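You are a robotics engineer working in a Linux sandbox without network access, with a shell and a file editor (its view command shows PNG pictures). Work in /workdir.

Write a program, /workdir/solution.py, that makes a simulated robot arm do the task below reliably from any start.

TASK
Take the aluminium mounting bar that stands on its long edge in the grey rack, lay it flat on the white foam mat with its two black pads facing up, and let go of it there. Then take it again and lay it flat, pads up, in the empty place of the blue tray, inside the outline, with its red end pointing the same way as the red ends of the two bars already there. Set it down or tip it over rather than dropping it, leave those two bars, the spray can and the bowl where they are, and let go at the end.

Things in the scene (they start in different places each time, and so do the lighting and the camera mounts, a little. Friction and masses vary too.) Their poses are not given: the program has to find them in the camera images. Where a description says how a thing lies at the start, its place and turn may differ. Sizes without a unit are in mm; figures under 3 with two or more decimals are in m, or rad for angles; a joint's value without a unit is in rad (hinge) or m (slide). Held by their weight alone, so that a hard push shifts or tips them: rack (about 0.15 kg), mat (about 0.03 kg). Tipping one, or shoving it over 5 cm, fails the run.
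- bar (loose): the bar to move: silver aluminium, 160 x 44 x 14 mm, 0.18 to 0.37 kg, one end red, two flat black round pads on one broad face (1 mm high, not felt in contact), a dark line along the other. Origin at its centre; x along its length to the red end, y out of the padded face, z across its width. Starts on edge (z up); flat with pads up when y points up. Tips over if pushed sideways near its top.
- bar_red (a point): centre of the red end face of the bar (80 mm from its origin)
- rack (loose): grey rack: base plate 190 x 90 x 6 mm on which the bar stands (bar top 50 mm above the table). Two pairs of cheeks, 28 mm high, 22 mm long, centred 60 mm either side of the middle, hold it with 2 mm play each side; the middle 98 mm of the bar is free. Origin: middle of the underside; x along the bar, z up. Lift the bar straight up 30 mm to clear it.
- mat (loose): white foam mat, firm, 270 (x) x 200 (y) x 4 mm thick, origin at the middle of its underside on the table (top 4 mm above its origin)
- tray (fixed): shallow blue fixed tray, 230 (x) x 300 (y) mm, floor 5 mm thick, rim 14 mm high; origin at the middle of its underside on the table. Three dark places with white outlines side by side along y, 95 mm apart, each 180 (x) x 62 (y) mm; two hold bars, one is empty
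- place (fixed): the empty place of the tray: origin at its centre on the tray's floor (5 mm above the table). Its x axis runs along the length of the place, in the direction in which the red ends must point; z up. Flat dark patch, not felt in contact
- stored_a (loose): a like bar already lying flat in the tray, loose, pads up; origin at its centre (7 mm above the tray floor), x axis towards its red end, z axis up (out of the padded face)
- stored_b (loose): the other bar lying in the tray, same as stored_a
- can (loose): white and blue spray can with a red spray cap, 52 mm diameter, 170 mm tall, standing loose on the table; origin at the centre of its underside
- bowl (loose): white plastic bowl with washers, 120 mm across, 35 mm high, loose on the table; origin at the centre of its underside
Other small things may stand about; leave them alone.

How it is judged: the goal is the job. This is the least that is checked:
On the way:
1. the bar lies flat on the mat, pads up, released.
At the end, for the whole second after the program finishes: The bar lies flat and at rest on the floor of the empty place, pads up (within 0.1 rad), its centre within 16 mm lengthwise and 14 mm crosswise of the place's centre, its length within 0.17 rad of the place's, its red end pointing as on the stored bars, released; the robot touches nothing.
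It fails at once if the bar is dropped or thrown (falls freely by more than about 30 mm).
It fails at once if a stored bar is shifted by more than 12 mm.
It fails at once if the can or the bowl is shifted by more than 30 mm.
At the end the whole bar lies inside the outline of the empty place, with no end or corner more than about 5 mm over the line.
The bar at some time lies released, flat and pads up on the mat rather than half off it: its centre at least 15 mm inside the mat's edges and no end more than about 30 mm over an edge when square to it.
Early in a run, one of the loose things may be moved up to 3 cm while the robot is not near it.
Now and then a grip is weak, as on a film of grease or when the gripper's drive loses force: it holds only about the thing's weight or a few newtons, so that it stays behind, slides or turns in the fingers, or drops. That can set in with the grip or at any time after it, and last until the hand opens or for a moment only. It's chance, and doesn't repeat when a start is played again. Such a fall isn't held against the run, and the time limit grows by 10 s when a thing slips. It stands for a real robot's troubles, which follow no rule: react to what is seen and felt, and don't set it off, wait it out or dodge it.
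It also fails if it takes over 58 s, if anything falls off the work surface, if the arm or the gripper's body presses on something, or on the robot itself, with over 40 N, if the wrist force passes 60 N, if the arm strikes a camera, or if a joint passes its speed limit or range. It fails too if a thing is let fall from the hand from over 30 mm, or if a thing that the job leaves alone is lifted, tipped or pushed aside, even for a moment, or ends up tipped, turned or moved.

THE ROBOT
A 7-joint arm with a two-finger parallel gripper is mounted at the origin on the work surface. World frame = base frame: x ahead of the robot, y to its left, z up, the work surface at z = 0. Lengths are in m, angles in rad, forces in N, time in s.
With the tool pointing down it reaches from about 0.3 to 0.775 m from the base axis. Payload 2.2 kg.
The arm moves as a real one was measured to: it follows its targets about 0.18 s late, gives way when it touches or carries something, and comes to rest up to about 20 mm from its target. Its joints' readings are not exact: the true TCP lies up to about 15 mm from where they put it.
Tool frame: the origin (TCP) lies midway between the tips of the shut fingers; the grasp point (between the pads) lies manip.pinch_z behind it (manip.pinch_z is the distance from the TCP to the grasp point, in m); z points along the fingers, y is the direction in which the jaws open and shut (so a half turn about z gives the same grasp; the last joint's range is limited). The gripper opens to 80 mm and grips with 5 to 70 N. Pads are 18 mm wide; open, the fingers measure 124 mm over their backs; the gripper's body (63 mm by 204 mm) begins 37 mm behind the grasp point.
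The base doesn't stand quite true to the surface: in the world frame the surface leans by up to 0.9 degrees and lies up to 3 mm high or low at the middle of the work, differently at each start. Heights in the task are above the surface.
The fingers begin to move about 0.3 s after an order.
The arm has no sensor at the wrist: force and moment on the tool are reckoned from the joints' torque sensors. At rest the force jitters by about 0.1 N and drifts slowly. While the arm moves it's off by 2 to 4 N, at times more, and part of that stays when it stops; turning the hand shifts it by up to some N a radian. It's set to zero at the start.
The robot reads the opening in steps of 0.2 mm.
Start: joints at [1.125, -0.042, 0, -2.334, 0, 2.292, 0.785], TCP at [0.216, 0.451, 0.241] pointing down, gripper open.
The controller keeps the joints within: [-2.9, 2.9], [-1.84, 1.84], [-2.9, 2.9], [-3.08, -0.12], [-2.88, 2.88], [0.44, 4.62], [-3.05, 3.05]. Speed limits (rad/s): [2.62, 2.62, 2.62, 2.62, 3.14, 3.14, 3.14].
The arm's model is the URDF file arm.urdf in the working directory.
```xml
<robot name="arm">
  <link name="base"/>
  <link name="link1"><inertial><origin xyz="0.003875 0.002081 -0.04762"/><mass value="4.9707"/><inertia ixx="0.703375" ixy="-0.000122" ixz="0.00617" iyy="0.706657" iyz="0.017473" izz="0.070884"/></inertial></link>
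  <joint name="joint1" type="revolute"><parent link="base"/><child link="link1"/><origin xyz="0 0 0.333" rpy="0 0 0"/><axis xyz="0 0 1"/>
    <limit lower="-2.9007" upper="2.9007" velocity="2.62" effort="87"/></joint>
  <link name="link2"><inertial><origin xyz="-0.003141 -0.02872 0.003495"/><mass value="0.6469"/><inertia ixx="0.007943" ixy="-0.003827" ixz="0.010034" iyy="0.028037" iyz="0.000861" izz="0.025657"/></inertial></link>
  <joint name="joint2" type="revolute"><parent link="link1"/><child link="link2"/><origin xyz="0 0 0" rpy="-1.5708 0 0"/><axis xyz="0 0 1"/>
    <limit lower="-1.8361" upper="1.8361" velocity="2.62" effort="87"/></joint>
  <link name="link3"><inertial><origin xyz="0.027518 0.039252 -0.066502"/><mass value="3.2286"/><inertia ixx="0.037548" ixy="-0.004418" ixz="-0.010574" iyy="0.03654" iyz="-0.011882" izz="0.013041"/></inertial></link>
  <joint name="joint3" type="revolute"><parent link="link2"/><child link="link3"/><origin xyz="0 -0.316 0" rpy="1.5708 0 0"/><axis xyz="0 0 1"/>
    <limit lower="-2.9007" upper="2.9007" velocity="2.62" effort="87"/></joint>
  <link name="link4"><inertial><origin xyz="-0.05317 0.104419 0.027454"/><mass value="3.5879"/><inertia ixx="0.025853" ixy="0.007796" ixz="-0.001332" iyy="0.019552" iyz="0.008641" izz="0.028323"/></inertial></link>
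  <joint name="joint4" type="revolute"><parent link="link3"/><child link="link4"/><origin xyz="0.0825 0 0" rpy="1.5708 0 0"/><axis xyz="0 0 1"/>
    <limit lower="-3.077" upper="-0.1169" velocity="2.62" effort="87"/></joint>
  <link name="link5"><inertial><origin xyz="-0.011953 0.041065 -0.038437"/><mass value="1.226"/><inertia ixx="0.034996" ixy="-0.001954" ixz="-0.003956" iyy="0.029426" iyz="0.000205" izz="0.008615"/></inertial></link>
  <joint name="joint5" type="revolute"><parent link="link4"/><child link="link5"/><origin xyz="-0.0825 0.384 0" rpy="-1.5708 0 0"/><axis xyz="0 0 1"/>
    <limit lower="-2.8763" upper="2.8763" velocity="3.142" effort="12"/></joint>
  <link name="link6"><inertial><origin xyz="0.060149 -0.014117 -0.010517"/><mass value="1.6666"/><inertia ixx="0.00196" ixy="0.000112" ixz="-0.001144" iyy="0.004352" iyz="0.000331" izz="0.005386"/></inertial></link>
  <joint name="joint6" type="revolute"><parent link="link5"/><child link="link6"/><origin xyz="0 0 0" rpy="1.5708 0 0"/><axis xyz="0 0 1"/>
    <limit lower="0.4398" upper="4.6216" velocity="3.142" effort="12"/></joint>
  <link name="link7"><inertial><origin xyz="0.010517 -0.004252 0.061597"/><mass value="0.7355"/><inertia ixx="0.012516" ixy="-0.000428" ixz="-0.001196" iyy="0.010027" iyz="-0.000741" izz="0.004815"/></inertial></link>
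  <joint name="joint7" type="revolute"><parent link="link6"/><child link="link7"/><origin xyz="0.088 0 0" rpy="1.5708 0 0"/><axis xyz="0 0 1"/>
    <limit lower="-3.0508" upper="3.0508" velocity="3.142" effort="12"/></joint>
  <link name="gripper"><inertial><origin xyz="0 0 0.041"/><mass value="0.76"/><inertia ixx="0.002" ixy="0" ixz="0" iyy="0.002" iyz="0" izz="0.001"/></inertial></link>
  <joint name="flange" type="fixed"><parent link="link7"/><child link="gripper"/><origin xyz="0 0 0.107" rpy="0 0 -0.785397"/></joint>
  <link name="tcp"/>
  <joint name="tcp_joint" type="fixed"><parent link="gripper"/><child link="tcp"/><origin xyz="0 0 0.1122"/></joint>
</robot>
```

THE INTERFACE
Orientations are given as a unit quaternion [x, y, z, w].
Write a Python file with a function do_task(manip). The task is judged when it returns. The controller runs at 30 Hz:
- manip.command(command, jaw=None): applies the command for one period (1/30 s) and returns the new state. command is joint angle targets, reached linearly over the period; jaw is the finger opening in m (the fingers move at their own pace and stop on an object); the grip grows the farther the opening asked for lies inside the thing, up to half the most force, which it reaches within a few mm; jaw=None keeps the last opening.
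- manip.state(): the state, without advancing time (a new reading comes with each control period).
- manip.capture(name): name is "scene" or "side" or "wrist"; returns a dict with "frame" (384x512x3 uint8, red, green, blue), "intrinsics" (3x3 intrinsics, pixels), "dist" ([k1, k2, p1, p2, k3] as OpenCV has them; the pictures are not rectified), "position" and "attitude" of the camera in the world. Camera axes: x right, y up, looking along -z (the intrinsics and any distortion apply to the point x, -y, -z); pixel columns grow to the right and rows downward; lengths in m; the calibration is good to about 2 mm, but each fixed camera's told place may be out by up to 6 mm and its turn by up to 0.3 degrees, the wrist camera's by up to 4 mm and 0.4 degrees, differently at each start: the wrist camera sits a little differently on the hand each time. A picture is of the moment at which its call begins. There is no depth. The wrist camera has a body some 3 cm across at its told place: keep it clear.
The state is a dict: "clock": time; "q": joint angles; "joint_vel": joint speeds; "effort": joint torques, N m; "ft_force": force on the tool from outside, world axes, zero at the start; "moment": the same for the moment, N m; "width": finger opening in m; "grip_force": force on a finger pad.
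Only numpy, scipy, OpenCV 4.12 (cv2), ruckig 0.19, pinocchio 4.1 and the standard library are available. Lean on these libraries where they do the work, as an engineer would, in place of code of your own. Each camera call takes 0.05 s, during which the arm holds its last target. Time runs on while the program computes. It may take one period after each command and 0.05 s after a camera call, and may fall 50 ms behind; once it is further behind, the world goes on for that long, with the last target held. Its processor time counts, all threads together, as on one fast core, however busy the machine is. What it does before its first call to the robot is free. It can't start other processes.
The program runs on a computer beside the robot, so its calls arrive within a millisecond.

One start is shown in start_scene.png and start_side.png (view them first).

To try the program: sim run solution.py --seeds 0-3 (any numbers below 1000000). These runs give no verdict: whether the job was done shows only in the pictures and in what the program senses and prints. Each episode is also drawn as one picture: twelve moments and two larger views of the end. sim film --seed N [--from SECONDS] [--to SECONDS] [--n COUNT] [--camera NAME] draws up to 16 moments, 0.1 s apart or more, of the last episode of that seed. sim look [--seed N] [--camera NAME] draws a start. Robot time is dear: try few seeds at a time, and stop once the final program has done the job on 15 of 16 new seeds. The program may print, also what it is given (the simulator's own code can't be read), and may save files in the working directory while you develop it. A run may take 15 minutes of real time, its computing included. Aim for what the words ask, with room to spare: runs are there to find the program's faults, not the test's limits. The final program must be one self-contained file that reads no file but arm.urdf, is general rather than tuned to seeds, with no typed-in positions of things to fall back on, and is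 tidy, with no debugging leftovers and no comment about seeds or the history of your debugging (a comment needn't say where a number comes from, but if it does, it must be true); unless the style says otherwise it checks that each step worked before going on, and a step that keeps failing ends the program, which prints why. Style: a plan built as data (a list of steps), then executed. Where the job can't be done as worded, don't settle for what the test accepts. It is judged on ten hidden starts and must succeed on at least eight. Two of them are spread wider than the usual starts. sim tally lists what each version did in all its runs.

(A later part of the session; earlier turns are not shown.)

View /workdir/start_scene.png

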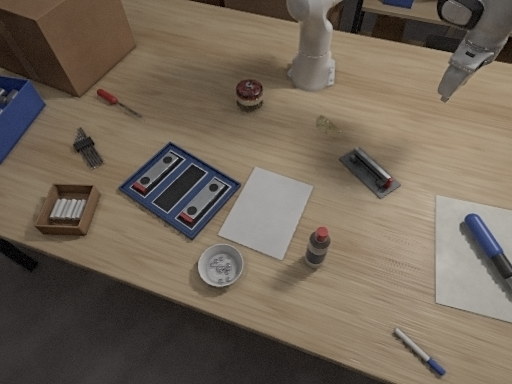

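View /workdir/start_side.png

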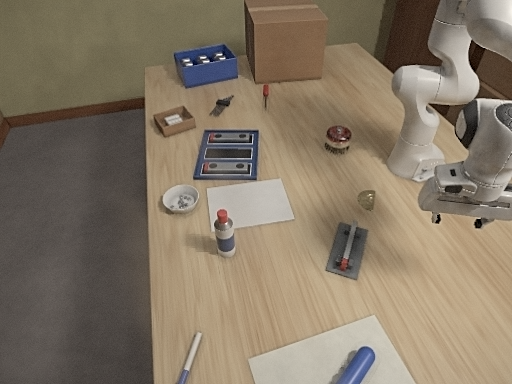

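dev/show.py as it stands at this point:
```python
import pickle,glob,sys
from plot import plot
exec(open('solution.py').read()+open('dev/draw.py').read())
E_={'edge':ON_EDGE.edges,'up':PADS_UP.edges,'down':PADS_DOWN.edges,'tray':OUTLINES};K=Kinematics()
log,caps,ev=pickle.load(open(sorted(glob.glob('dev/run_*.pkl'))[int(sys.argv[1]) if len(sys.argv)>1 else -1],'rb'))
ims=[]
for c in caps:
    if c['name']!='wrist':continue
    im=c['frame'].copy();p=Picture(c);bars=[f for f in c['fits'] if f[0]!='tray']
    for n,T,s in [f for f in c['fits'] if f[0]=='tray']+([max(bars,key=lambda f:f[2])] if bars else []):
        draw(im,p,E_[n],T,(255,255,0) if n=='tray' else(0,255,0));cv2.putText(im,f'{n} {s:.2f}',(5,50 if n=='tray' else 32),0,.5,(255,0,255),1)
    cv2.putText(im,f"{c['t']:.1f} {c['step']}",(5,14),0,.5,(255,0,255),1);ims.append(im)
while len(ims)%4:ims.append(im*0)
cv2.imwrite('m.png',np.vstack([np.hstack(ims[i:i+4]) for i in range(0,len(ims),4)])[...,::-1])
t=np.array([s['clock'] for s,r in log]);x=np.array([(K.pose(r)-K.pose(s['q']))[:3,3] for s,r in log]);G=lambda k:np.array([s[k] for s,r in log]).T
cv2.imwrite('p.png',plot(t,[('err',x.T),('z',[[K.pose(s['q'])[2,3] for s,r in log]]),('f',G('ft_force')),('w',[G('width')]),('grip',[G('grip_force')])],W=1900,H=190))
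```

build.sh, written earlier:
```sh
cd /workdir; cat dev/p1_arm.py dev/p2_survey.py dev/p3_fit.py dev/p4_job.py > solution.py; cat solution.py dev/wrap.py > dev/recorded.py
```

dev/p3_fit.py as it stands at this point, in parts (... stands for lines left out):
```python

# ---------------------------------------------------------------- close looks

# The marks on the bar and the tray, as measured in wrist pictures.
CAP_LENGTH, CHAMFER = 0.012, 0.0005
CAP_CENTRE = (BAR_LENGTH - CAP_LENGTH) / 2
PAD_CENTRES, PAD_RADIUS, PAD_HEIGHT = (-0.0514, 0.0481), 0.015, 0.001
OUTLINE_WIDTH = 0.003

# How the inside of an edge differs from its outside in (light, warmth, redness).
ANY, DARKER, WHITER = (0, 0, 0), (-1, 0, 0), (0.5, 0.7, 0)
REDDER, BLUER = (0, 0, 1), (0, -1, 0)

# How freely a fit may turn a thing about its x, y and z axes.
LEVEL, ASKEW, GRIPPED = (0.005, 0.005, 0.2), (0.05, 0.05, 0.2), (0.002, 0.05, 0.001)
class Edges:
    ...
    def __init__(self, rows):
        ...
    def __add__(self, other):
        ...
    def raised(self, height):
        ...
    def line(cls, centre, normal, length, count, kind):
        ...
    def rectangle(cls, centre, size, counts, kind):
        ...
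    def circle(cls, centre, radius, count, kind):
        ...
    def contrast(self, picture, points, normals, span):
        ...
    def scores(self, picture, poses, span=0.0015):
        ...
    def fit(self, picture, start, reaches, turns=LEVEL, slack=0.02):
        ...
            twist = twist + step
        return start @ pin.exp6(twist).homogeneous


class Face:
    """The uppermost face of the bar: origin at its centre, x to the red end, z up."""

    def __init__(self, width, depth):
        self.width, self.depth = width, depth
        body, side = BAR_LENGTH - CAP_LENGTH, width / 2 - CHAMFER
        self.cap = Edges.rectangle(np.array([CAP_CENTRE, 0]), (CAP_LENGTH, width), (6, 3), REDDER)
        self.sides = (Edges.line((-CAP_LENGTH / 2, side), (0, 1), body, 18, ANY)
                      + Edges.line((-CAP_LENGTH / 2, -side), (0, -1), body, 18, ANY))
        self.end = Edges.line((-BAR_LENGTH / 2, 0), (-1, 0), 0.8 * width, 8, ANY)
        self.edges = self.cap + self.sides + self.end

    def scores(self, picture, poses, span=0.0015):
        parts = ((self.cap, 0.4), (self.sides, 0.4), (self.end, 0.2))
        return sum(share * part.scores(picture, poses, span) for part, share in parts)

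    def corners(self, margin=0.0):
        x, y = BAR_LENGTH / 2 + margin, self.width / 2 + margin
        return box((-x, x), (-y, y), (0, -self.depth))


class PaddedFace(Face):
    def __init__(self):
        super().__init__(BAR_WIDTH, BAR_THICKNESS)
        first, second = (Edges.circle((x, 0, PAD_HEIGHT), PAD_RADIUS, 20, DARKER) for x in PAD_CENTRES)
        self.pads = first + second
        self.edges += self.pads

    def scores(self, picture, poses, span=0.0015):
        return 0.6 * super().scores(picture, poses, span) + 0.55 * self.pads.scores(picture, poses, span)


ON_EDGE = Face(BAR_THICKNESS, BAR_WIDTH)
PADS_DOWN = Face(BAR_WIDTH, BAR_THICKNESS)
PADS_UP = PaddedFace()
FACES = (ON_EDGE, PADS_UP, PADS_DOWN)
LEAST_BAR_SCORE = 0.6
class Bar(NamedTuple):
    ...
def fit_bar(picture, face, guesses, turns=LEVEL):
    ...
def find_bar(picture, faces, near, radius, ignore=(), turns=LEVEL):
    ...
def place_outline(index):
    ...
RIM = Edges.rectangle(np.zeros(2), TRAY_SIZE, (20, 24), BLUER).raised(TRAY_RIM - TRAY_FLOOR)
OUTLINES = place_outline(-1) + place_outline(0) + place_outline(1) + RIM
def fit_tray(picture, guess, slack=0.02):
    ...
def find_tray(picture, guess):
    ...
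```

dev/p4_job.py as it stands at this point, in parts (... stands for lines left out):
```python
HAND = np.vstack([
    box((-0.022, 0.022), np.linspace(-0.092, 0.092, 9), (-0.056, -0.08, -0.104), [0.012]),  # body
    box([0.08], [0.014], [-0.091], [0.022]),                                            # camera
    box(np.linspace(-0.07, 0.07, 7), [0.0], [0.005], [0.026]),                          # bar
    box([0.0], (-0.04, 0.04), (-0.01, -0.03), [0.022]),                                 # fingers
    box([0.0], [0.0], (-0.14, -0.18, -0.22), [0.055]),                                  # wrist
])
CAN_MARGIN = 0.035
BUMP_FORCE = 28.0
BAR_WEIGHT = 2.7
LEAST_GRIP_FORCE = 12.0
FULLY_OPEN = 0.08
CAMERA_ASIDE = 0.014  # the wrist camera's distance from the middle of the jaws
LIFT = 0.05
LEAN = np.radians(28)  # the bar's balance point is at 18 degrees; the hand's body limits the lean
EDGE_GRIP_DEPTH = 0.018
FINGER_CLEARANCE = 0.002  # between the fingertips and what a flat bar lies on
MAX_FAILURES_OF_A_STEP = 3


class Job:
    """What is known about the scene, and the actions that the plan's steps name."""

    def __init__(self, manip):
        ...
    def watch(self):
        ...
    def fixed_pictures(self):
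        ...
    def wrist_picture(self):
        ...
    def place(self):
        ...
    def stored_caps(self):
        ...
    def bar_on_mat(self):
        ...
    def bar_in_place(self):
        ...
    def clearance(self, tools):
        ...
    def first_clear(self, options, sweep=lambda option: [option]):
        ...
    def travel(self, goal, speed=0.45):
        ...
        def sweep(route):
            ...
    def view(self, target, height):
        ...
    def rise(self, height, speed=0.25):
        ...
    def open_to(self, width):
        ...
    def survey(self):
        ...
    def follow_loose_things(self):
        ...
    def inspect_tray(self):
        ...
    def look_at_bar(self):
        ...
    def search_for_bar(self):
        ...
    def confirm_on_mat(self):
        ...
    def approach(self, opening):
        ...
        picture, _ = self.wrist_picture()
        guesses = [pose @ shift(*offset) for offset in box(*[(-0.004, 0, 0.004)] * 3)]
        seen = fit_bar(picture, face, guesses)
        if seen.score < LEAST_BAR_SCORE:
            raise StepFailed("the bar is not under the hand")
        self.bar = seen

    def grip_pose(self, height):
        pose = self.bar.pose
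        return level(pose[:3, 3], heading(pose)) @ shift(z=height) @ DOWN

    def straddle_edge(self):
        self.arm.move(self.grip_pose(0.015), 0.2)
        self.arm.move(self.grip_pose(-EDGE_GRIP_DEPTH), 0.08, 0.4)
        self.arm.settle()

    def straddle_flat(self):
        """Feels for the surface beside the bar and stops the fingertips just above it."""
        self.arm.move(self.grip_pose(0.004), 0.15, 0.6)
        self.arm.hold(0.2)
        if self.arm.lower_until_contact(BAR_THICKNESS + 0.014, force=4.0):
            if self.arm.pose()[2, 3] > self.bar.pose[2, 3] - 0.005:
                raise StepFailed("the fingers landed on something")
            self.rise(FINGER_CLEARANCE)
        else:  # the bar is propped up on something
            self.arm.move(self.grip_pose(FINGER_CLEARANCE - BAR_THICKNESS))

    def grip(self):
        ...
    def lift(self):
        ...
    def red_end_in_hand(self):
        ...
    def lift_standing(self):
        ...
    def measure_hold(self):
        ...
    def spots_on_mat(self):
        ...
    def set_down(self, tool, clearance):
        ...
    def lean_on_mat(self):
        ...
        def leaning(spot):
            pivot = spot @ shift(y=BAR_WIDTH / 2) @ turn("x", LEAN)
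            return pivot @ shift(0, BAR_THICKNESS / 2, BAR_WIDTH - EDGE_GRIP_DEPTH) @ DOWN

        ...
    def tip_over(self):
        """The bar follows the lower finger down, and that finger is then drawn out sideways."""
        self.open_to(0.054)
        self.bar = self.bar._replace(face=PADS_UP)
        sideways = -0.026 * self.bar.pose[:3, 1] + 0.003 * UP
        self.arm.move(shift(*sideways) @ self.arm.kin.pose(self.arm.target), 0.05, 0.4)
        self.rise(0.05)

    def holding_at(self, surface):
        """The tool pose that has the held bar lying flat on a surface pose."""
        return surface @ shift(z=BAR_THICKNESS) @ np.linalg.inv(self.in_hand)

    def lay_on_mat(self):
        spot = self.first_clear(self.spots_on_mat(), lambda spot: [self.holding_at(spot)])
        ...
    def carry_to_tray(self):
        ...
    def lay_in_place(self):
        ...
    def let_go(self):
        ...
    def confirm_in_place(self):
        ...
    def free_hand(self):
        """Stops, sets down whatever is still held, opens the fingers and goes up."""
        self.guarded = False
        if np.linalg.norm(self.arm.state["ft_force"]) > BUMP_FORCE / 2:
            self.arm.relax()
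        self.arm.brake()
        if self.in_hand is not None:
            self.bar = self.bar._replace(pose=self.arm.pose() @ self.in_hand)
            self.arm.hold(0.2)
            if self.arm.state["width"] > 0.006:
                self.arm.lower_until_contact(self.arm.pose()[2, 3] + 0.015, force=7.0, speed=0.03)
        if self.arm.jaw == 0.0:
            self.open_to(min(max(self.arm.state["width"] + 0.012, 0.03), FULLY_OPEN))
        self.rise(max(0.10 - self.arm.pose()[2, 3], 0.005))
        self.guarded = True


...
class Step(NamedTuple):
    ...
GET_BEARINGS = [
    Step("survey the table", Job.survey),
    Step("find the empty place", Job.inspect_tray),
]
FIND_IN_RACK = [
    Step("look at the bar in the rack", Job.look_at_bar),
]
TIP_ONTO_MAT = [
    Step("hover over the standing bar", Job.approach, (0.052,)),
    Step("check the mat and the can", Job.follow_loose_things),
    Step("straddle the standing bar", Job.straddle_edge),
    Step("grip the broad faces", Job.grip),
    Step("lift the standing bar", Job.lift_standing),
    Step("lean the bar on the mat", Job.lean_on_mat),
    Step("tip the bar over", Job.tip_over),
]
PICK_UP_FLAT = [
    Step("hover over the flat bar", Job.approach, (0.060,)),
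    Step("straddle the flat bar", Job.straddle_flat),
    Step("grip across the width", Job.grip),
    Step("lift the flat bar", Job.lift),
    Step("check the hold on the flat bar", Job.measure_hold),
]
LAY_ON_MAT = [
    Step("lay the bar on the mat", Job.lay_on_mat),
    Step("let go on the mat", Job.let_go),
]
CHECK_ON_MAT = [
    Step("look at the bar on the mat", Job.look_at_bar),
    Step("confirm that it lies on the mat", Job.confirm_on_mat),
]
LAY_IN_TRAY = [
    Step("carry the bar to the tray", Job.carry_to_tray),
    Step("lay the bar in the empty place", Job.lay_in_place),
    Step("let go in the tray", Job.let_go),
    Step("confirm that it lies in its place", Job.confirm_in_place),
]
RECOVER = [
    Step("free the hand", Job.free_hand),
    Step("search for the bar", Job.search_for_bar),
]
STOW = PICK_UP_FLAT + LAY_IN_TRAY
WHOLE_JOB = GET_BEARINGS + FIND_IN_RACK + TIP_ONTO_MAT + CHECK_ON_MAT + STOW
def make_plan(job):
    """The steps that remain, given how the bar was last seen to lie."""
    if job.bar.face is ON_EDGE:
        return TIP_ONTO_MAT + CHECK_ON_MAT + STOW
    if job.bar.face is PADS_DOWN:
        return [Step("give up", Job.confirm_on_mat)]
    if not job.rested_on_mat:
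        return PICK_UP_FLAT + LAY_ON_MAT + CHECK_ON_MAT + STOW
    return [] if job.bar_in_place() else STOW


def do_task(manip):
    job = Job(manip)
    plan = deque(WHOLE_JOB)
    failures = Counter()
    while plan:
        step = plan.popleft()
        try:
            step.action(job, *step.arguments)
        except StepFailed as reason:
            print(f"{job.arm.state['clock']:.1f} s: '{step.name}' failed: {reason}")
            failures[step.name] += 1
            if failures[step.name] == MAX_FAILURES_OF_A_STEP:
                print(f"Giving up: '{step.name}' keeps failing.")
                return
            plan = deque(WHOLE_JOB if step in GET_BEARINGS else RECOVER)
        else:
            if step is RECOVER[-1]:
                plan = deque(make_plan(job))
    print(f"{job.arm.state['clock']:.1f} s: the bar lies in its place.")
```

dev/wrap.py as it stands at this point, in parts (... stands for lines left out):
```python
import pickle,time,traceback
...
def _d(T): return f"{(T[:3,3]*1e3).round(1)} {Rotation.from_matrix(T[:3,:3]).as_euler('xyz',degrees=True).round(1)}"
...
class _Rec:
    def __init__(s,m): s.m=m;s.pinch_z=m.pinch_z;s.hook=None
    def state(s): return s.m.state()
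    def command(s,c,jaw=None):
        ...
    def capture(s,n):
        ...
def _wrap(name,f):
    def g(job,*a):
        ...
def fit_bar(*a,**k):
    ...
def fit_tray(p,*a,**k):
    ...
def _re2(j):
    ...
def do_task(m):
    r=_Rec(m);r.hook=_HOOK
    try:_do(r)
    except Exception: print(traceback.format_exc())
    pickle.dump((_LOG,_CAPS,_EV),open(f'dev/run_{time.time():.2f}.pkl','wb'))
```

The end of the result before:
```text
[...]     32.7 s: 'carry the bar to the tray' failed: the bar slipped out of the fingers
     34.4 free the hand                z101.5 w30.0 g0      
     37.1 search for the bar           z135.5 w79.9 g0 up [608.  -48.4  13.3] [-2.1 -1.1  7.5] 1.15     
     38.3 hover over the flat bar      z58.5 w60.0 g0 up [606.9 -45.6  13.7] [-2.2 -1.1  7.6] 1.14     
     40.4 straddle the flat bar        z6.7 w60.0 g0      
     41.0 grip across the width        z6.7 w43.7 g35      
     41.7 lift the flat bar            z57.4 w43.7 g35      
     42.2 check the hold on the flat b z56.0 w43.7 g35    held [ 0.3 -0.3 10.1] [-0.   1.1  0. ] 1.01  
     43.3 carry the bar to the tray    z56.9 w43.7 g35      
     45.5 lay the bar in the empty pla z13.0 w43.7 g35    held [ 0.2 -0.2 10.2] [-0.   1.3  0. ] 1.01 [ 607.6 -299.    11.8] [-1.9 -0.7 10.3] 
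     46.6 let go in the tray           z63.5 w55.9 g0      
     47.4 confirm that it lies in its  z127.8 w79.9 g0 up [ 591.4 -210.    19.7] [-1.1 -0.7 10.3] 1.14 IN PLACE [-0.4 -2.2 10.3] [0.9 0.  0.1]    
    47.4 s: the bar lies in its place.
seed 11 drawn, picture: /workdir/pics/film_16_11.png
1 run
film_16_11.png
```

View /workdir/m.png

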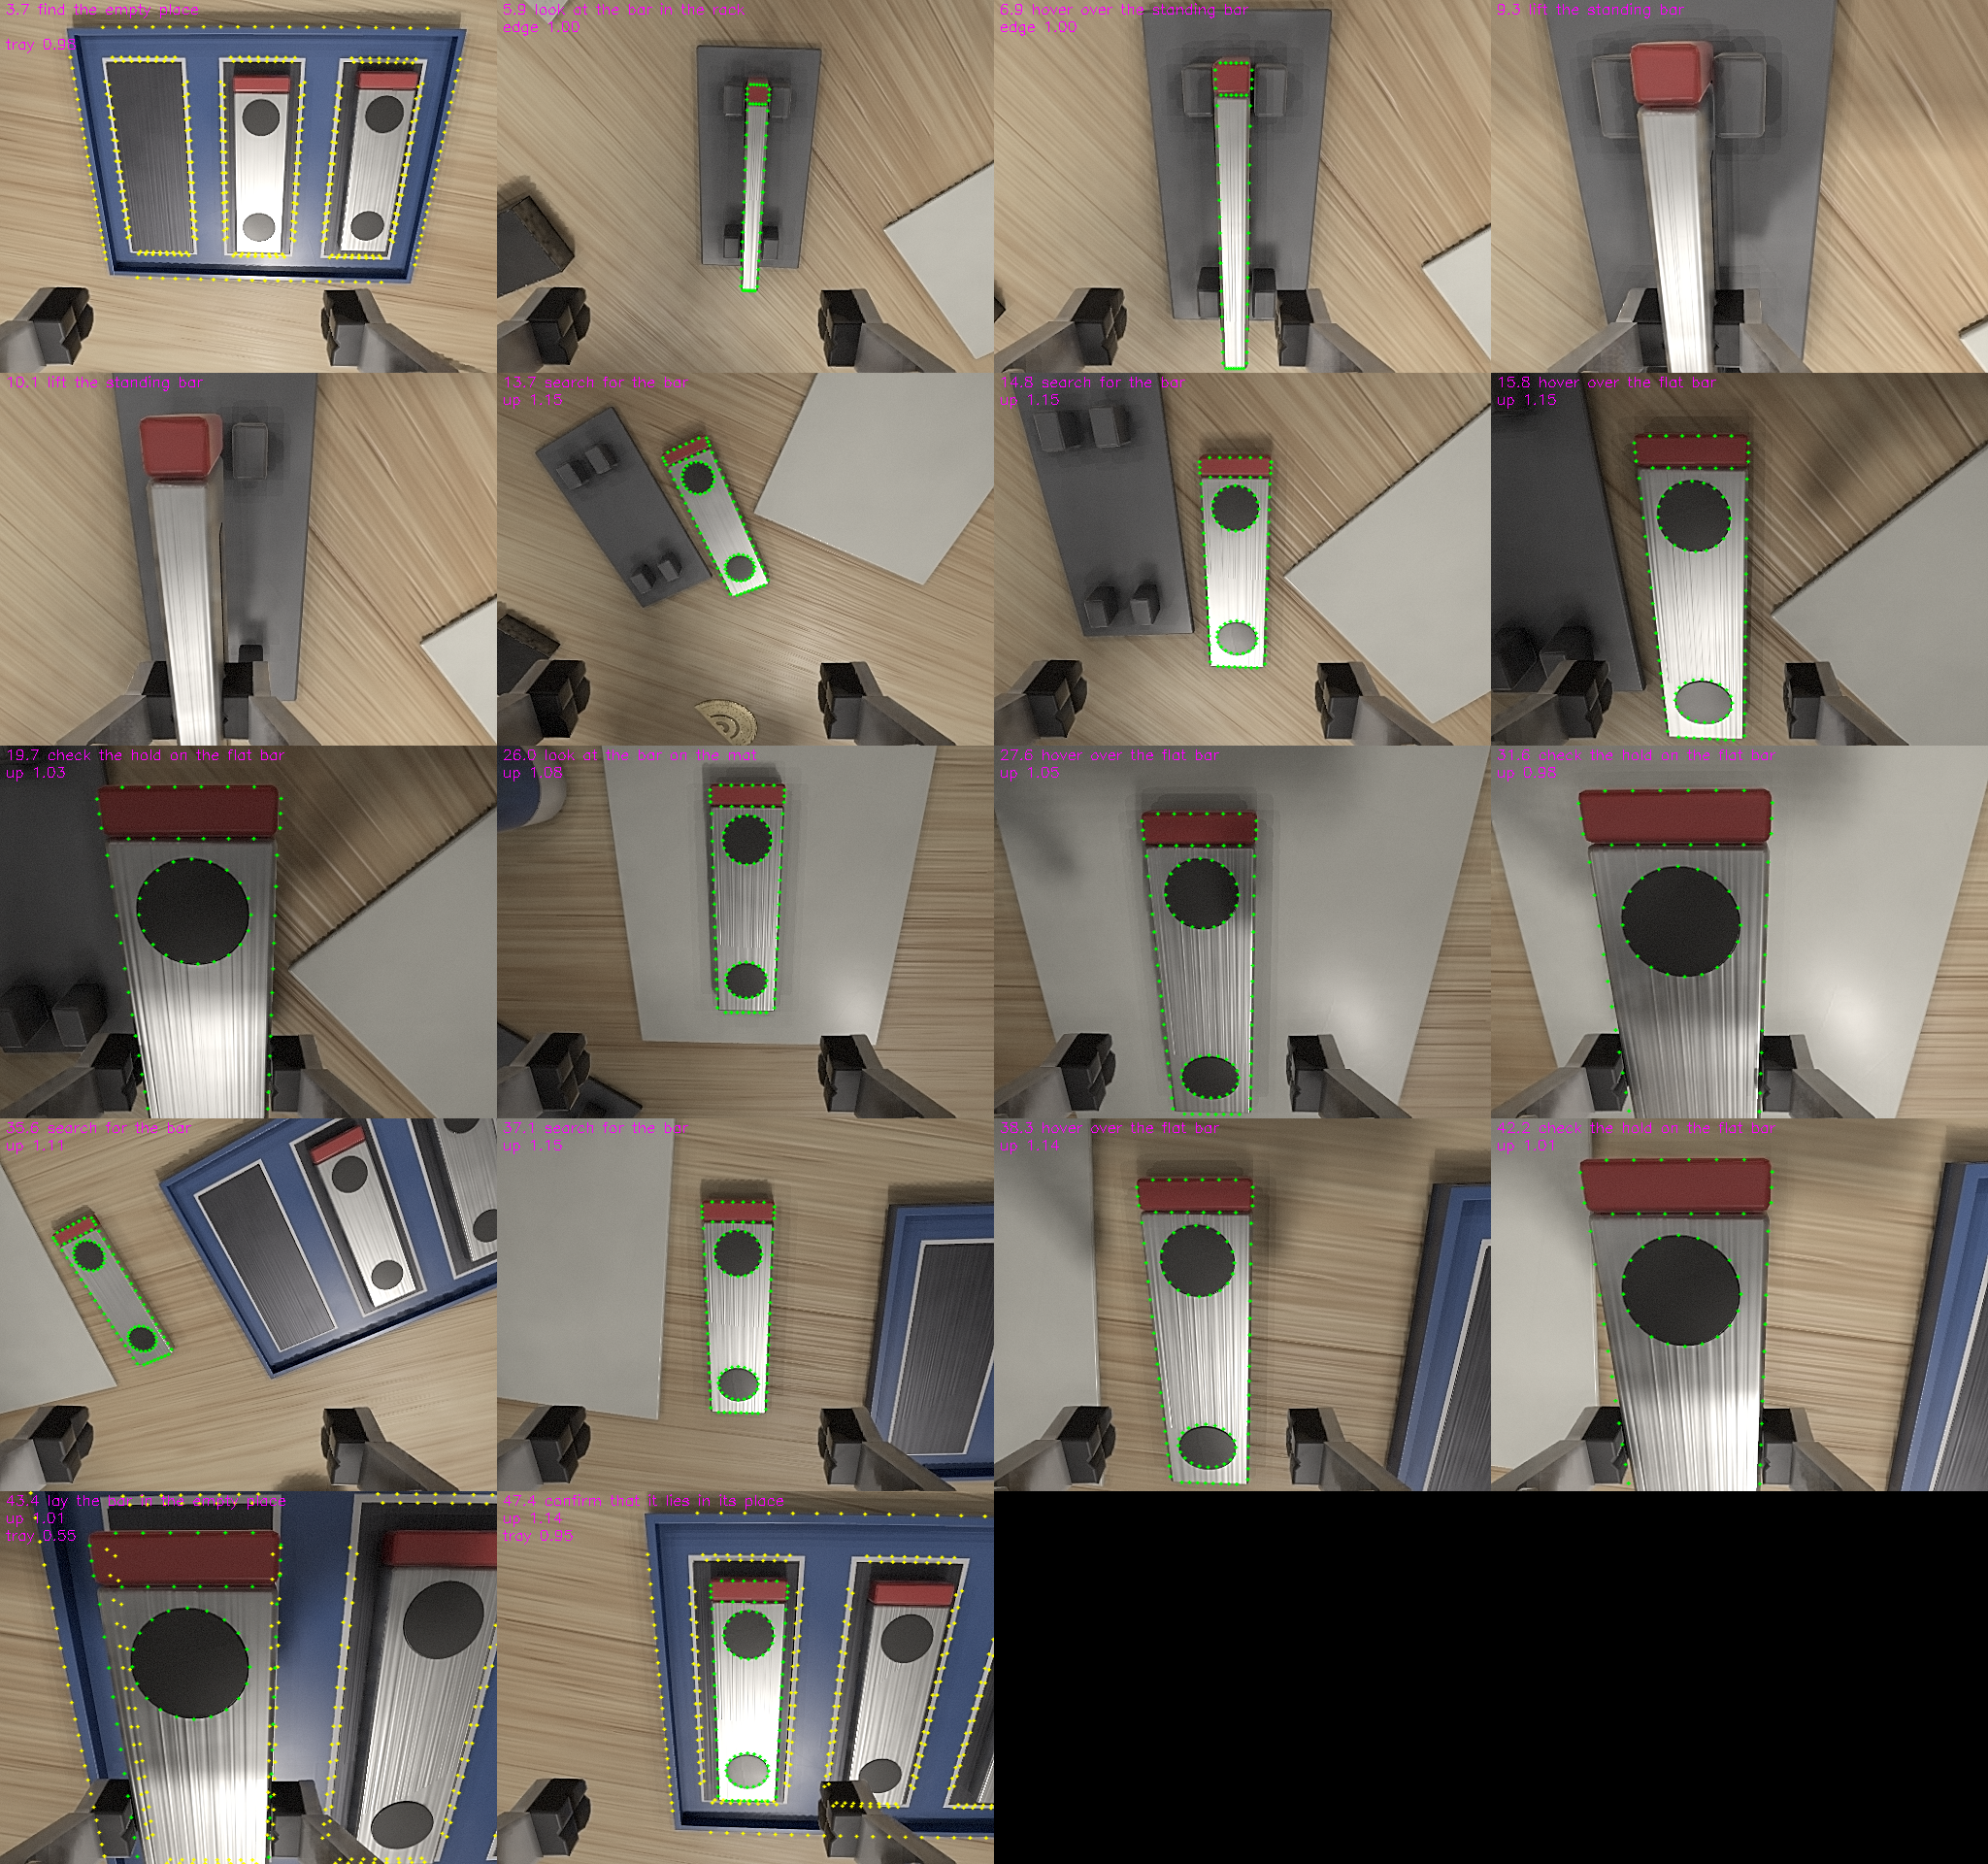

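```bash
cd /workdir; python3 - <<'E'
s=open('dev/p3_fit.py').read()
s=s.replace("        return 0.6 * super().scores(picture, poses, span) + 0.55 * self.pads.scores(picture, poses, span)",
"""        \"\"\"Beats the plain face even if glare hides one of the pads.\"\"\"
        pads = self.pads.scores(picture, poses, span)
        return super().scores(picture, poses, span) + 0.5 * (pads - 0.35)""")
open('dev/p3_fit.py','w').write(s)
s=open('dev/p4_job.py').read()
s=s.replace('''    def grip_pose(self, height):
        pose = self.bar.pose
        return level(pose[:3, 3], heading(pose)) @ shift(z=height) @ DOWN''','''    def grip_pose(self, height, along=0.0):
        pose = self.bar.pose
        return level(pose[:3, 3], heading(pose)) @ shift(along, 0, height) @ DOWN''')
s=s.replace("def straddle_flat(self):","def straddle_flat(self, along=0.0):").replace("self.arm.move(self.grip_pose(0.004), 0.15, 0.6)","self.arm.move(self.grip_pose(0.004, along), 0.15, 0.6)").replace("self.grip_pose(FINGER_CLEARANCE - BAR_THICKNESS)","self.grip_pose(FINGER_CLEARANCE - BAR_THICKNESS, along)")
s=s.replace('''    def holding_at(''','''    def loosen_grip(self):
        """Eases the grip until it holds the bar's weight but lets it swing."""
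        self.arm.jaw = BAR_WIDTH - 0.0006
        for _ in range(4):
            self.arm.hold(0.5)
            excess = self.arm.state["grip_force"] - HINGE_FORCE
            if abs(excess) < 1.5:
                return
            self.arm.jaw += excess / GRIP_STIFFNESS
        raise StepFailed("the grip cannot be eased")

    def swing_over(self):
        """Raises the gripped end until the bar hangs, then lays it down the other way."""
        start = self.arm.kin.pose(self.arm.target)
        hinge = start @ shift(z=-self.manip.pinch_z) @ DOWN
        length = BAR_LENGTH / 2 - HINGE_ALONG

        def go(ahead, up, pitch):
            pose = hinge @ shift(ahead, 0, up) @ turn("y", np.radians(pitch))
            self.arm.move(pose @ DOWN @ shift(z=self.manip.pinch_z), 0.15, 0.6)

        go(0, length + 0.008, 0)
        go(0, length + 0.008, 35)
        for angle, pitch in ((25, 35), (50, 20), (80, 0)):
            slope = np.radians(angle)
            go(length * np.sin(slope) - 0.02, (length - 0.012) * np.cos(slope), pitch)
        self.arm.hold(0.2)
        self.arm.lower_until_contact(0.035, force=4.0)
        self.open_to(BAR_WIDTH + 0.012)

    def holding_at(''')
s=s.replace("MAX_FAILURES","HINGE_ALONG, HINGE_FORCE = -0.06, 5.0  # where and how hard to grip the bar to swing it over\nGRIP_STIFFNESS = 10000.0  # N for each metre that the opening asked for lies inside the bar\nMAX_FAILURES",1)
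s=s.replace('''STOW = ''','''TURN_OVER = [
    Step("hover over the overturned bar", Job.approach, (0.060,)),
    Step("straddle its plain end", Job.straddle_flat, (HINGE_ALONG,)),
    Step("grip its plain end", Job.grip),
    Step("loosen the grip", Job.loosen_grip),
    Step("swing the bar over", Job.swing_over),
]
STOW = ''',1).replace('''[Step("give up", Job.confirm_on_mat)]''',"TURN_OVER + RECOVER")
open('dev/p4_job.py','w').write(s)
E
sh dev/build.sh; cat > dev/flip.sh <<'E'
cd /workdir; sed -e 's/shift(y=BAR_WIDTH \/ 2) @ turn("x", LEAN)/shift(y=-0.02) @ turn("x", -LEAN)/; s/pivot @ shift(0, BAR_THICKNESS/pivot @ shift(0, -BAR_THICKNESS/; s/sideways = -0.026/sideways = 0.026/' dev/recorded.py > dev/faulty.py
sed -i 's/            excess = self.arm.state\["grip_force"\] - HINGE_FORCE/&; print(self.arm.jaw, self.arm.state["grip_force"], self.arm.state["width"])/' dev/faulty.py
sim run dev/faulty.py --seeds $1-$1 | cut -c1-170
E
sh dev/flip.sh 14; python3 dev/show.py
```

View /workdir/m.png

```text
seed 14: stopped at 58.00 s: out of time (58.0 s, 0.51 s of it while the program computed)
  peaks (forces smoothed over 0.04 s; joint_speed as a share of its limit): {'wrist_N': 10.25, 'joint_speed': 0.48}
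  printed:
      0.0 survey the table             z239.0 w80.4 g0 edge [445. 395.  50.] [ 0.  0. 90.] 0.00     [429.3 137.9   4. ] [  0.   0. 174.] [0.725 0.295]
      3.1 find the empty place         z204.9 w79.9 g0     [ 509.1 -209.8   12.3] [-1.1 -1.   0.2] 
      5.9 look at the bar in the rack  z175.0 w79.9 g0 edge [453.3 403.2  52.4] [-0. -0. 91.] 1.00     
      7.0 hover over the standing bar  z97.9 w52.1 g0 edge [451.2 403.8  51.9] [-0.  -0.1 91. ] 1.00     
      7.0 check the mat and the can    z97.9 w52.1 g0      [449.2 135.8   4. ] [  0.   0. 174.] [0.725 0.295]
      8.6 straddle the standing bar    z34.1 w52.1 g0      
      9.4 grip the broad faces         z34.1 w13.9 g35      
          held red 200.0 197.0 0.998
     10.2 lift the standing bar        z84.6 w13.9 g35      
     14.5 lean the bar on the mat      z32.0 w13.9 g35      
     16.8 tip the bar over             z85.7 w54.0 g0      
     17.8 look at the bar on the mat   z142.6 w79.9 g0 up [450.4 147.8  18. ] [ 0.  0. -6.] 1.00     
    17.8 s: 'look at the bar on the mat' failed: the bar does not lie as expected
     18.5 free the hand                z148.4 w79.9 g0      
     20.7 search for the bar           z146.9 w79.9 g0 down [458.6 146.3  35.6] [-0.7 -8.5 -6.6] 0.86     
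     21.6 hover over the overturned ba z81.3 w60.0 g0 down [454.9 147.   31.1] [-0.7 -7.8 -6.5] 0.83     
     24.9 straddle its plain end       z19.6 w60.0 g0      
     26.4 grip its plain end           z20.2 w0.5 g1      
    26.4 s: 'grip its plain end' failed: the grip is too weak
     28.1 free the hand                z98.7 w30.0 g0      
     30.5 search for the bar           z146.1 w79.9 g0 down [457.9 139.8  35. ] [ 0.1 -8.3 -3.4] 0.88     
     31.4 hover over the overturned ba z80.6 w60.0 g0 down [454.4 139.5  30.5] [-0.3 -7.5 -2.3] 0.80     
     34.7 straddle its plain end       z18.9 w60.0 g0      
     35.3 grip its plain end           z18.8 w42.2 g35      
    0.043399999999999994 7.154117301106453 0.04344
    0.04361541173011064 4.580704718828201 0.043680000000000004
     36.3 loosen the grip              z18.8 w43.7 g5      
     43.3 swing the bar over           z21.8 w54.2 g1      
     44.3 free the hand                z99.5 w55.9 g0      
     46.7 search for the bar           z145.3 w79.9 g0 down [470.5 140.   19.7] [-0.8 -1.8  4.4] 0.94     
     47.7 hover over the overturned ba z65.6 w60.0 g0 down [468.6 141.5  19.9] [-0.7 -1.7  4.1] 0.84     
     50.3 straddle its plain end       z8.3 w60.0 g0      
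     51.0 grip its plain end           z8.3 w43.7 g35      
    0.043399999999999994 34.90518808364868 0.043680000000000004
    0.04639051880836486 0.0 0.04632
    0.04589051880836486 0.0 0.04584
    0.04539051880836486 0.0 0.045360000000000004
     53.0 loosen the grip              z8.0 w45.4 g0      
    53.0 s: 'loosen the grip' failed: the grip cannot be eased
     54.6 free the hand                z98.8 w44.9 g0      
     56.7 search for the bar           z151.9 w79.9 g0 down [468.6 135.3  19.4] [-1.2 -1.4  4.3] 0.92     
     57.8 hover over the overturned ba z64.9 w60.0 g0 down [466.5 137.1  19.7] [-1.  -1.5  4.1] 0.83     
     58.0 straddle its plain end       z64.8 w60.0 g0      
seed 14 drawn, picture: /workdir/pics/film_17_14.png
1 run
```

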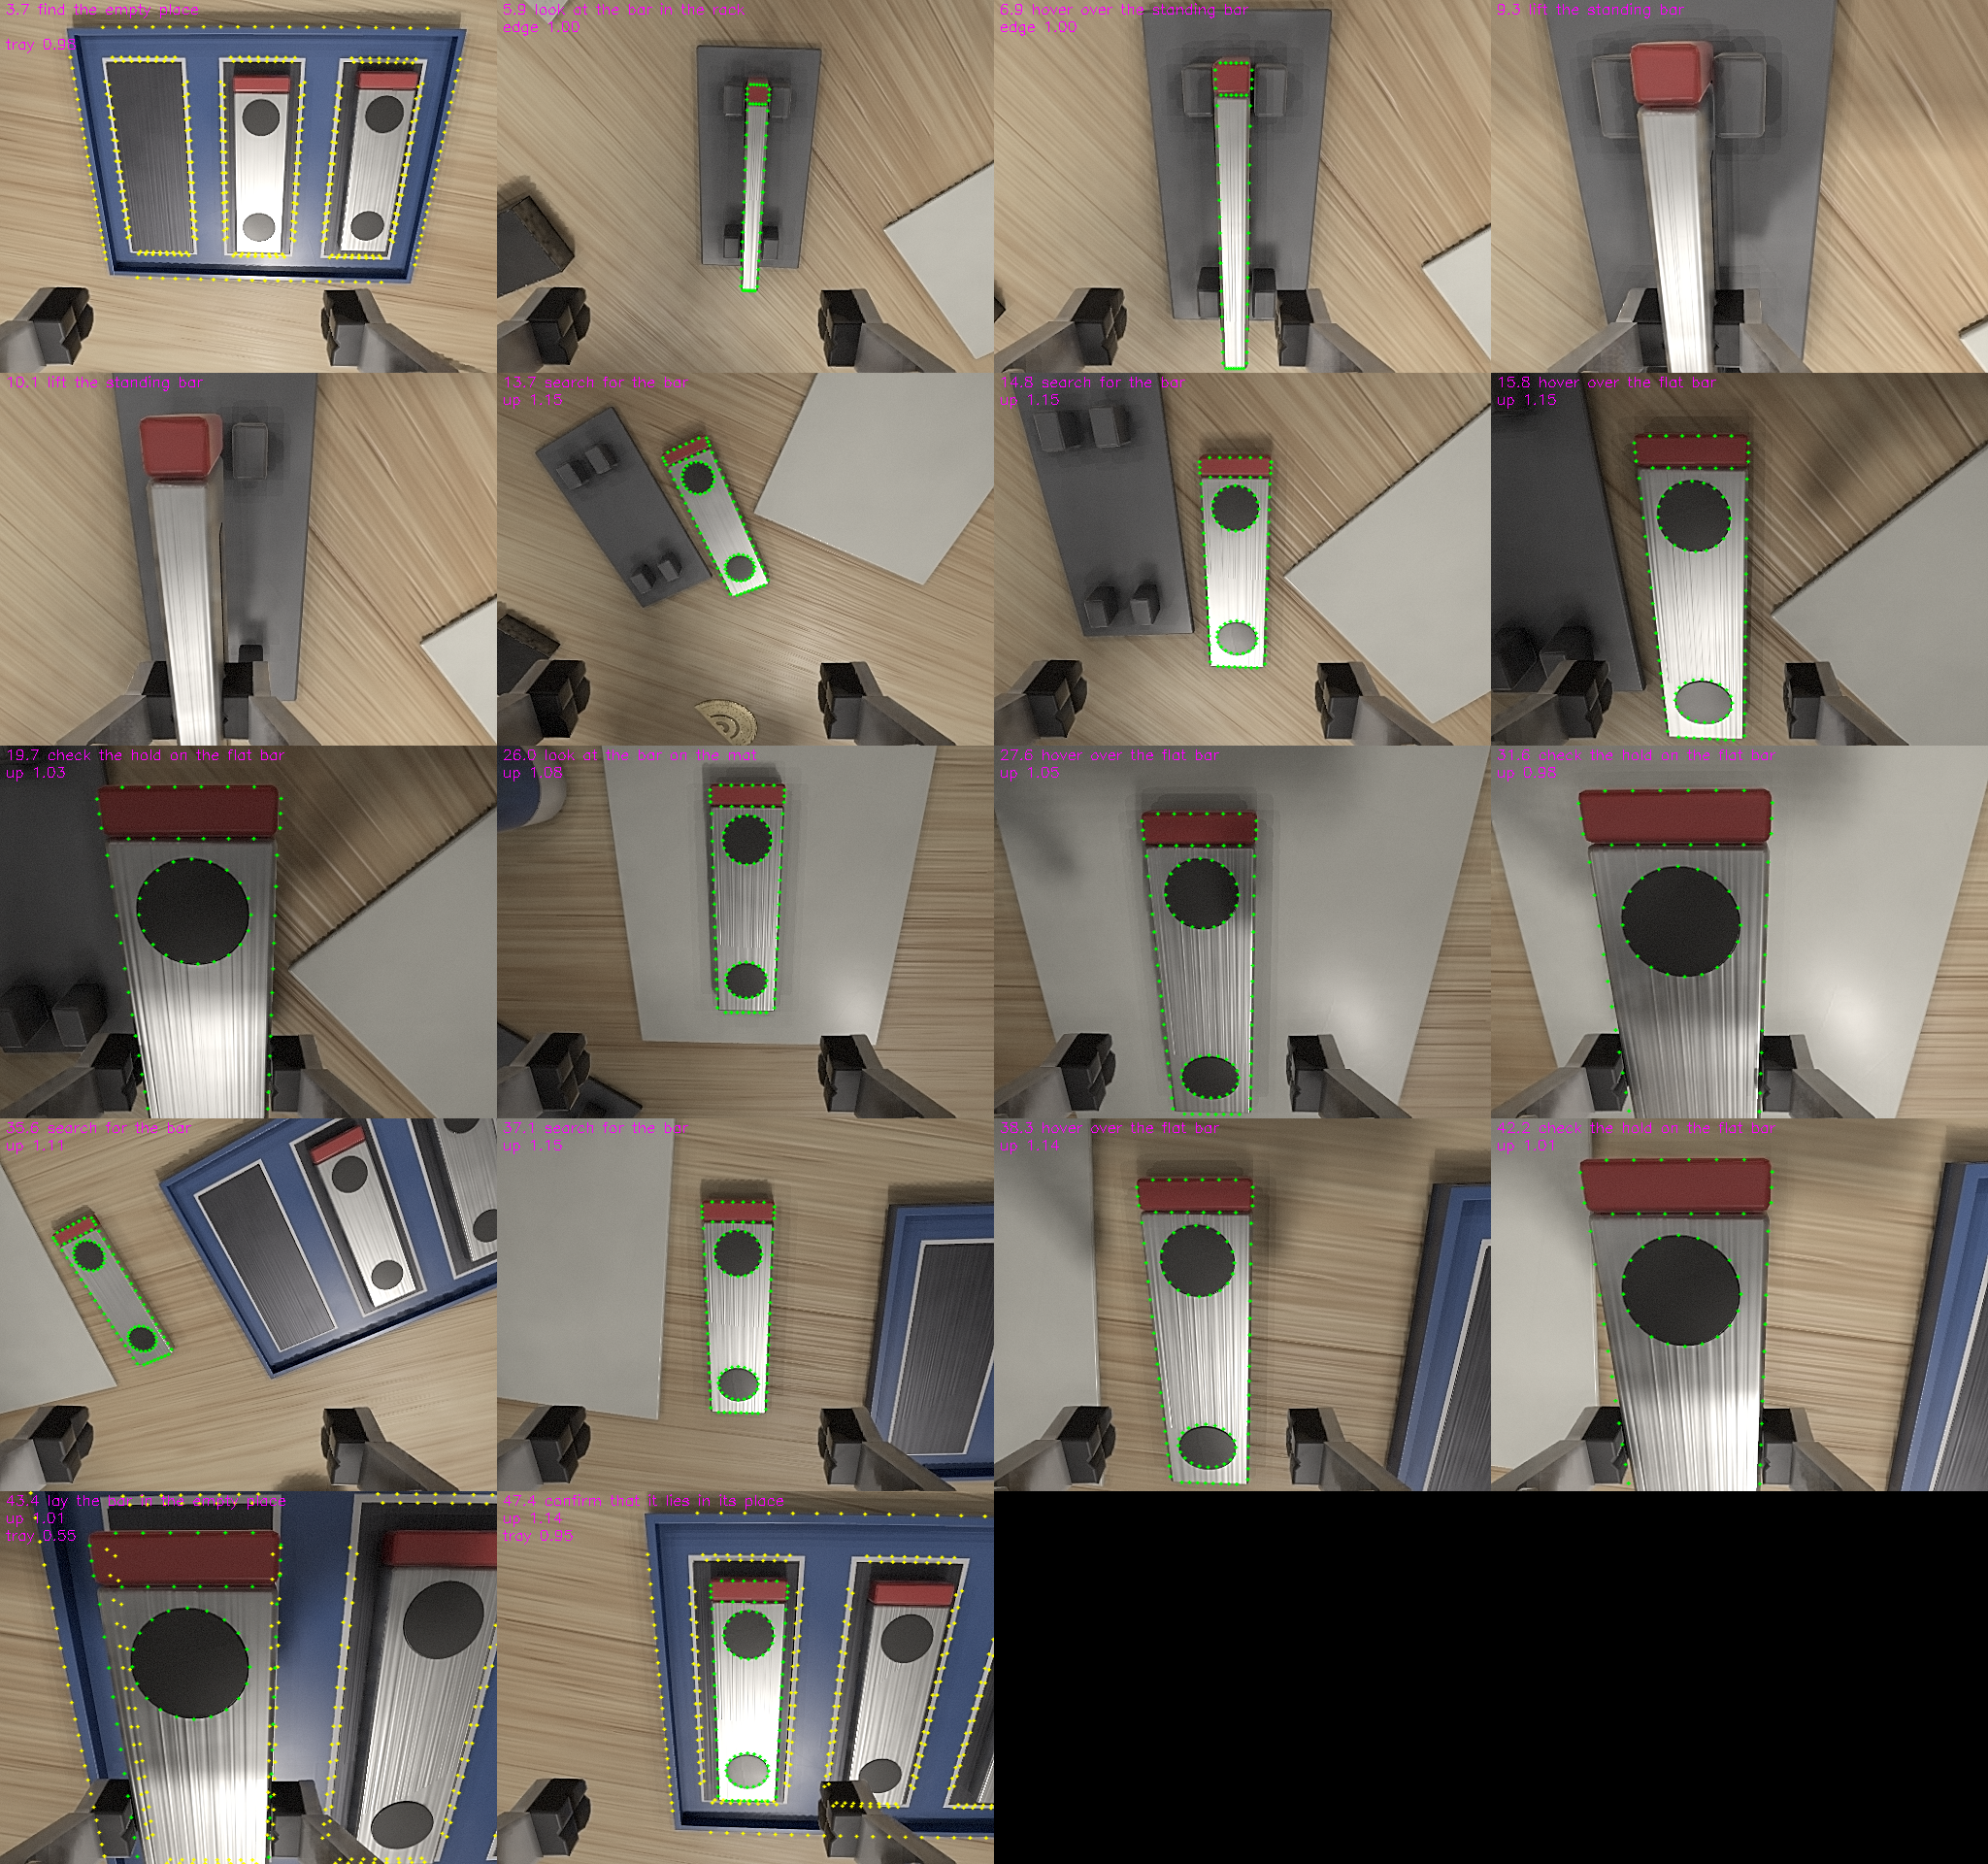

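```bash
cd /workdir; sim film --seed 14 --from 20.5 --to 21.7 --n 2 --camera wrist; sim film --seed 14 --from 36 --to 44 --n 16 --camera side
```

View /workdir/pics/part_2_14.png

View /workdir/pics/part_3_14.png

```text
picture: /workdir/pics/part_2_14.png
picture: /workdir/pics/part_3_14.png
```

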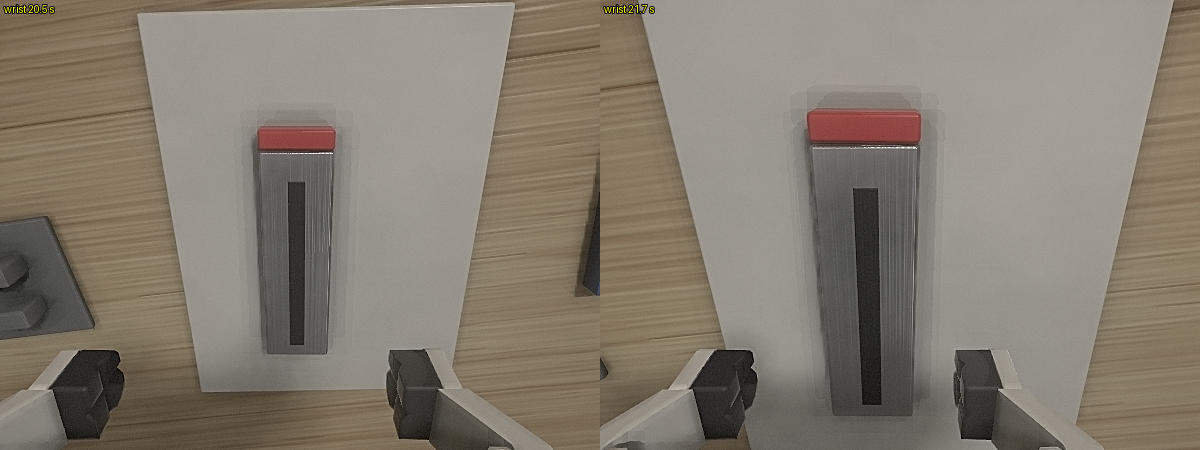

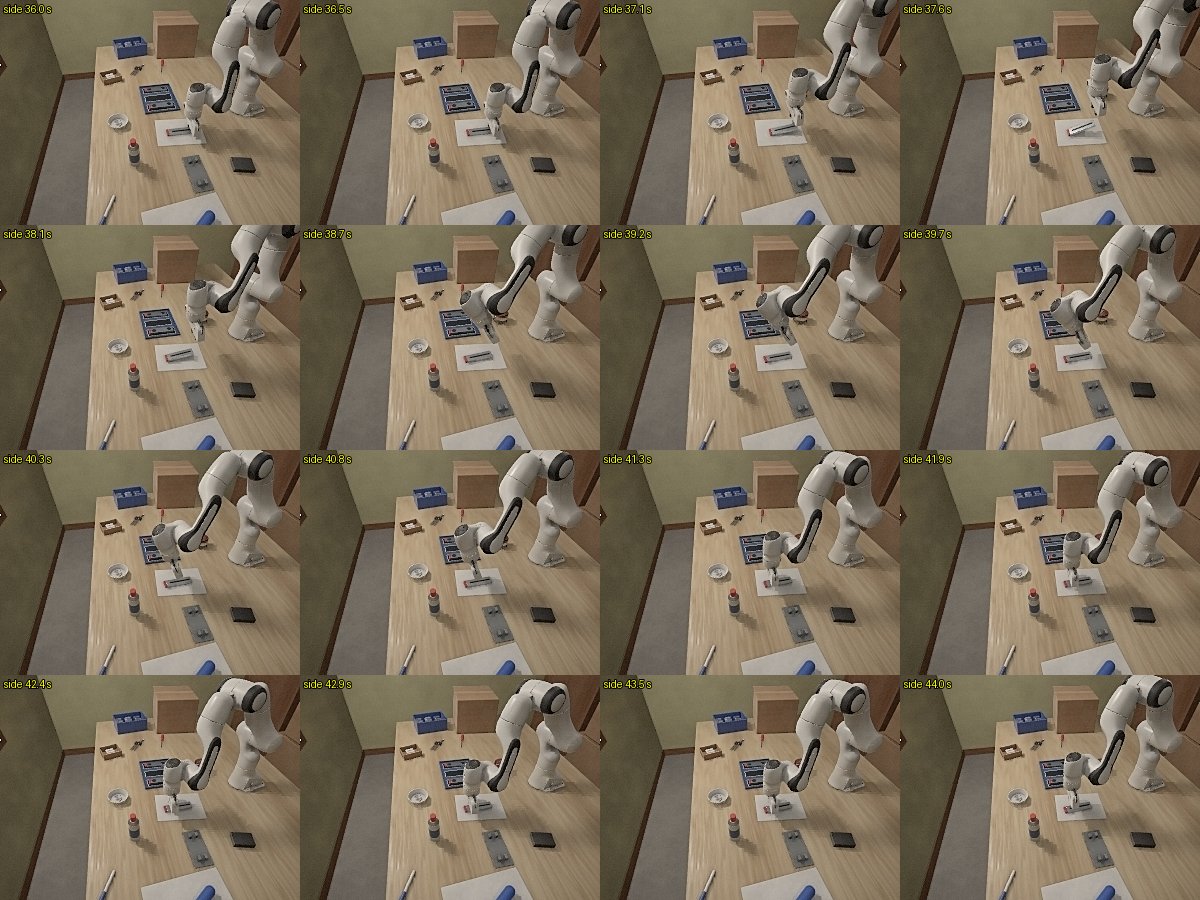

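```bash
cd /workdir; python3 - <<'E'
s=open('dev/p3_fit.py').read()
a=s.index("class PaddedFace");b=s.index("FACES = ")
s=s[:a]+'''PADS = [Edges.circle((x, 0, PAD_HEIGHT), PAD_RADIUS, 20, DARKER) for x in PAD_CENTRES]
ON_EDGE = Face(BAR_THICKNESS, BAR_WIDTH)
PADS_UP = Face(BAR_WIDTH, BAR_THICKNESS, PADS[0] + PADS[1])
PADS_DOWN = Face(BAR_WIDTH, BAR_THICKNESS, Edges.rectangle(STRIPE_CENTRE, STRIPE_SIZE, (6, 14), DARKER))
'''+s[b:]
s=s.replace("def __init__(self, width, depth):\n        self.width, self.depth = width, depth","def __init__(self, width, depth, marks=None):\n        self.width, self.depth, self.marks = width, depth, marks")
s=s.replace("        self.edges = self.cap + self.sides + self.end\n","        self.edges = self.cap + self.sides + self.end\n        if marks:\n            self.edges += marks\n")
s=s.replace('''        parts = ((self.cap, 0.4), (self.sides, 0.4), (self.end, 0.2))
        return sum(share * part.scores(picture, poses, span) for part, share in parts)
''','''        """Up to 1 for the outline; the marks count for or against, and glare may hide half."""
        parts = ((self.cap, 0.4), (self.sides, 0.4), (self.end, 0.2))
        total = sum(share * part.scores(picture, poses, span) for part, share in parts)
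        if self.marks:
            total += 0.5 * (self.marks.scores(picture, poses, span) - 0.35)
        return total
''')
s=s.replace("OUTLINE_WIDTH = ","STRIPE_CENTRE, STRIPE_SIZE = (-0.012, 0.0), (0.120, 0.010)\nOUTLINE_WIDTH = ",1)
open('dev/p3_fit.py','w').write(s)
s=open('dev/p4_job.py').read()
a=s.index("        self.arm.jaw = BAR_WIDTH - 0.0006");b=s.index("    def swing_over")
s=s[:a]+'''        self.arm.jaw = BAR_WIDTH - HINGE_FORCE / GRIP_STIFFNESS
        self.arm.hold(0.8)
        if not 0.5 < self.arm.state["grip_force"] / HINGE_FORCE < 2:
            raise StepFailed("the grip cannot be eased")

'''+s[b:]
s=s.replace("10000.0","12000.0").replace("-0.06, 5.0","-0.06, 6.0")
s=s.replace('''self.manip.pinch_z), 0.15, 0.6)
''','''self.manip.pinch_z), 0.15, 0.6)
            if self.arm.state["grip_force"] < HINGE_FORCE / 4:
                raise StepFailed("the bar slipped out of the fingers")
''')
s=s.replace('''        self.arm.lower_until_contact(0.035, force=4.0)
        self.open_to(BAR_WIDTH + 0.012)
''','''        self.arm.lower_until_contact(0.035, force=4.0)
        self.open_to(BAR_WIDTH + 0.012)
''')
s=s.replace('''            if self.arm.state["width"] > 0.006:''','''            if self.arm.state["width"] > 0.006 and self.arm.state["grip_force"] > 1.0:''').replace("        if self.arm.jaw == 0.0:\n","        if self.arm.jaw <= BAR_WIDTH:\n")
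open('dev/p4_job.py','w').write(s)
s=open('dev/wrap.py').read()
s=s.replace("except Exception: print","except BaseException: print")
open('dev/wrap.py','w').write(s)
E
sh dev/build.sh; sh dev/flip.sh 14 | tail -n +14; python3 dev/show.py
```

```text
     16.8 tip the bar over             z85.6 w54.0 g0      
     17.9 look at the bar on the mat   z142.6 w79.9 g0 up [450.4 147.8  18. ] [ 0.  0. -6.] 1.00     
    17.9 s: 'look at the bar on the mat' failed: the bar does not lie as expected
     18.6 free the hand                z148.4 w79.9 g0      
     20.8 search for the bar           z142.1 w79.9 g0 down [456.  144.8  20.3] [ 0.2 -1.7 -7. ] 1.22     
     21.7 hover over the overturned ba z66.1 w60.0 g0 down [453.7 146.8  19.8] [ 0.2 -1.7 -6.9] 1.24     
     24.3 straddle its plain end       z7.8 w60.0 g0      
     24.9 grip its plain end           z7.9 w43.7 g35      
     25.7 loosen the grip              z7.9 w43.9 g19      
    25.7 s: 'loosen the grip' failed: the grip cannot be eased
     27.9 free the hand                z98.9 w55.9 g0      
     30.1 search for the bar           z144.8 w79.9 g0 down [457.  142.8  19.4] [-1.  -1.4 -5.8] 1.19     
     31.2 hover over the overturned ba z65.3 w60.0 g0 down [455.1 144.7  19.6] [-0.8 -1.4 -5.8] 1.22     
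     33.8 straddle its plain end       z7.9 w60.0 g0      
     34.4 grip its plain end           z7.9 w43.7 g35      
     35.2 loosen the grip              z7.9 w43.9 g19      
    35.2 s: 'loosen the grip' failed: the grip cannot be eased
     37.4 free the hand                z98.9 w55.9 g0      
     39.5 search for the bar           z144.7 w79.9 g0 down [458.4 140.7  19.4] [-1.4 -1.5 -4.8] 1.18     
     40.5 hover over the overturned ba z65.3 w60.0 g0 down [456.4 142.7  19.5] [-1.2 -1.5 -4.7] 1.22     
     43.1 straddle its plain end       z7.9 w60.0 g0      
     43.7 grip its plain end           z8.0 w43.7 g35      
     44.5 loosen the grip              z7.9 w43.9 g19      
    44.5 s: 'loosen the grip' failed: the grip cannot be eased
    Giving up: 'loosen the grip' keeps failing.
seed 14 drawn, picture: /workdir/pics/film_18_14.png
1 run
```

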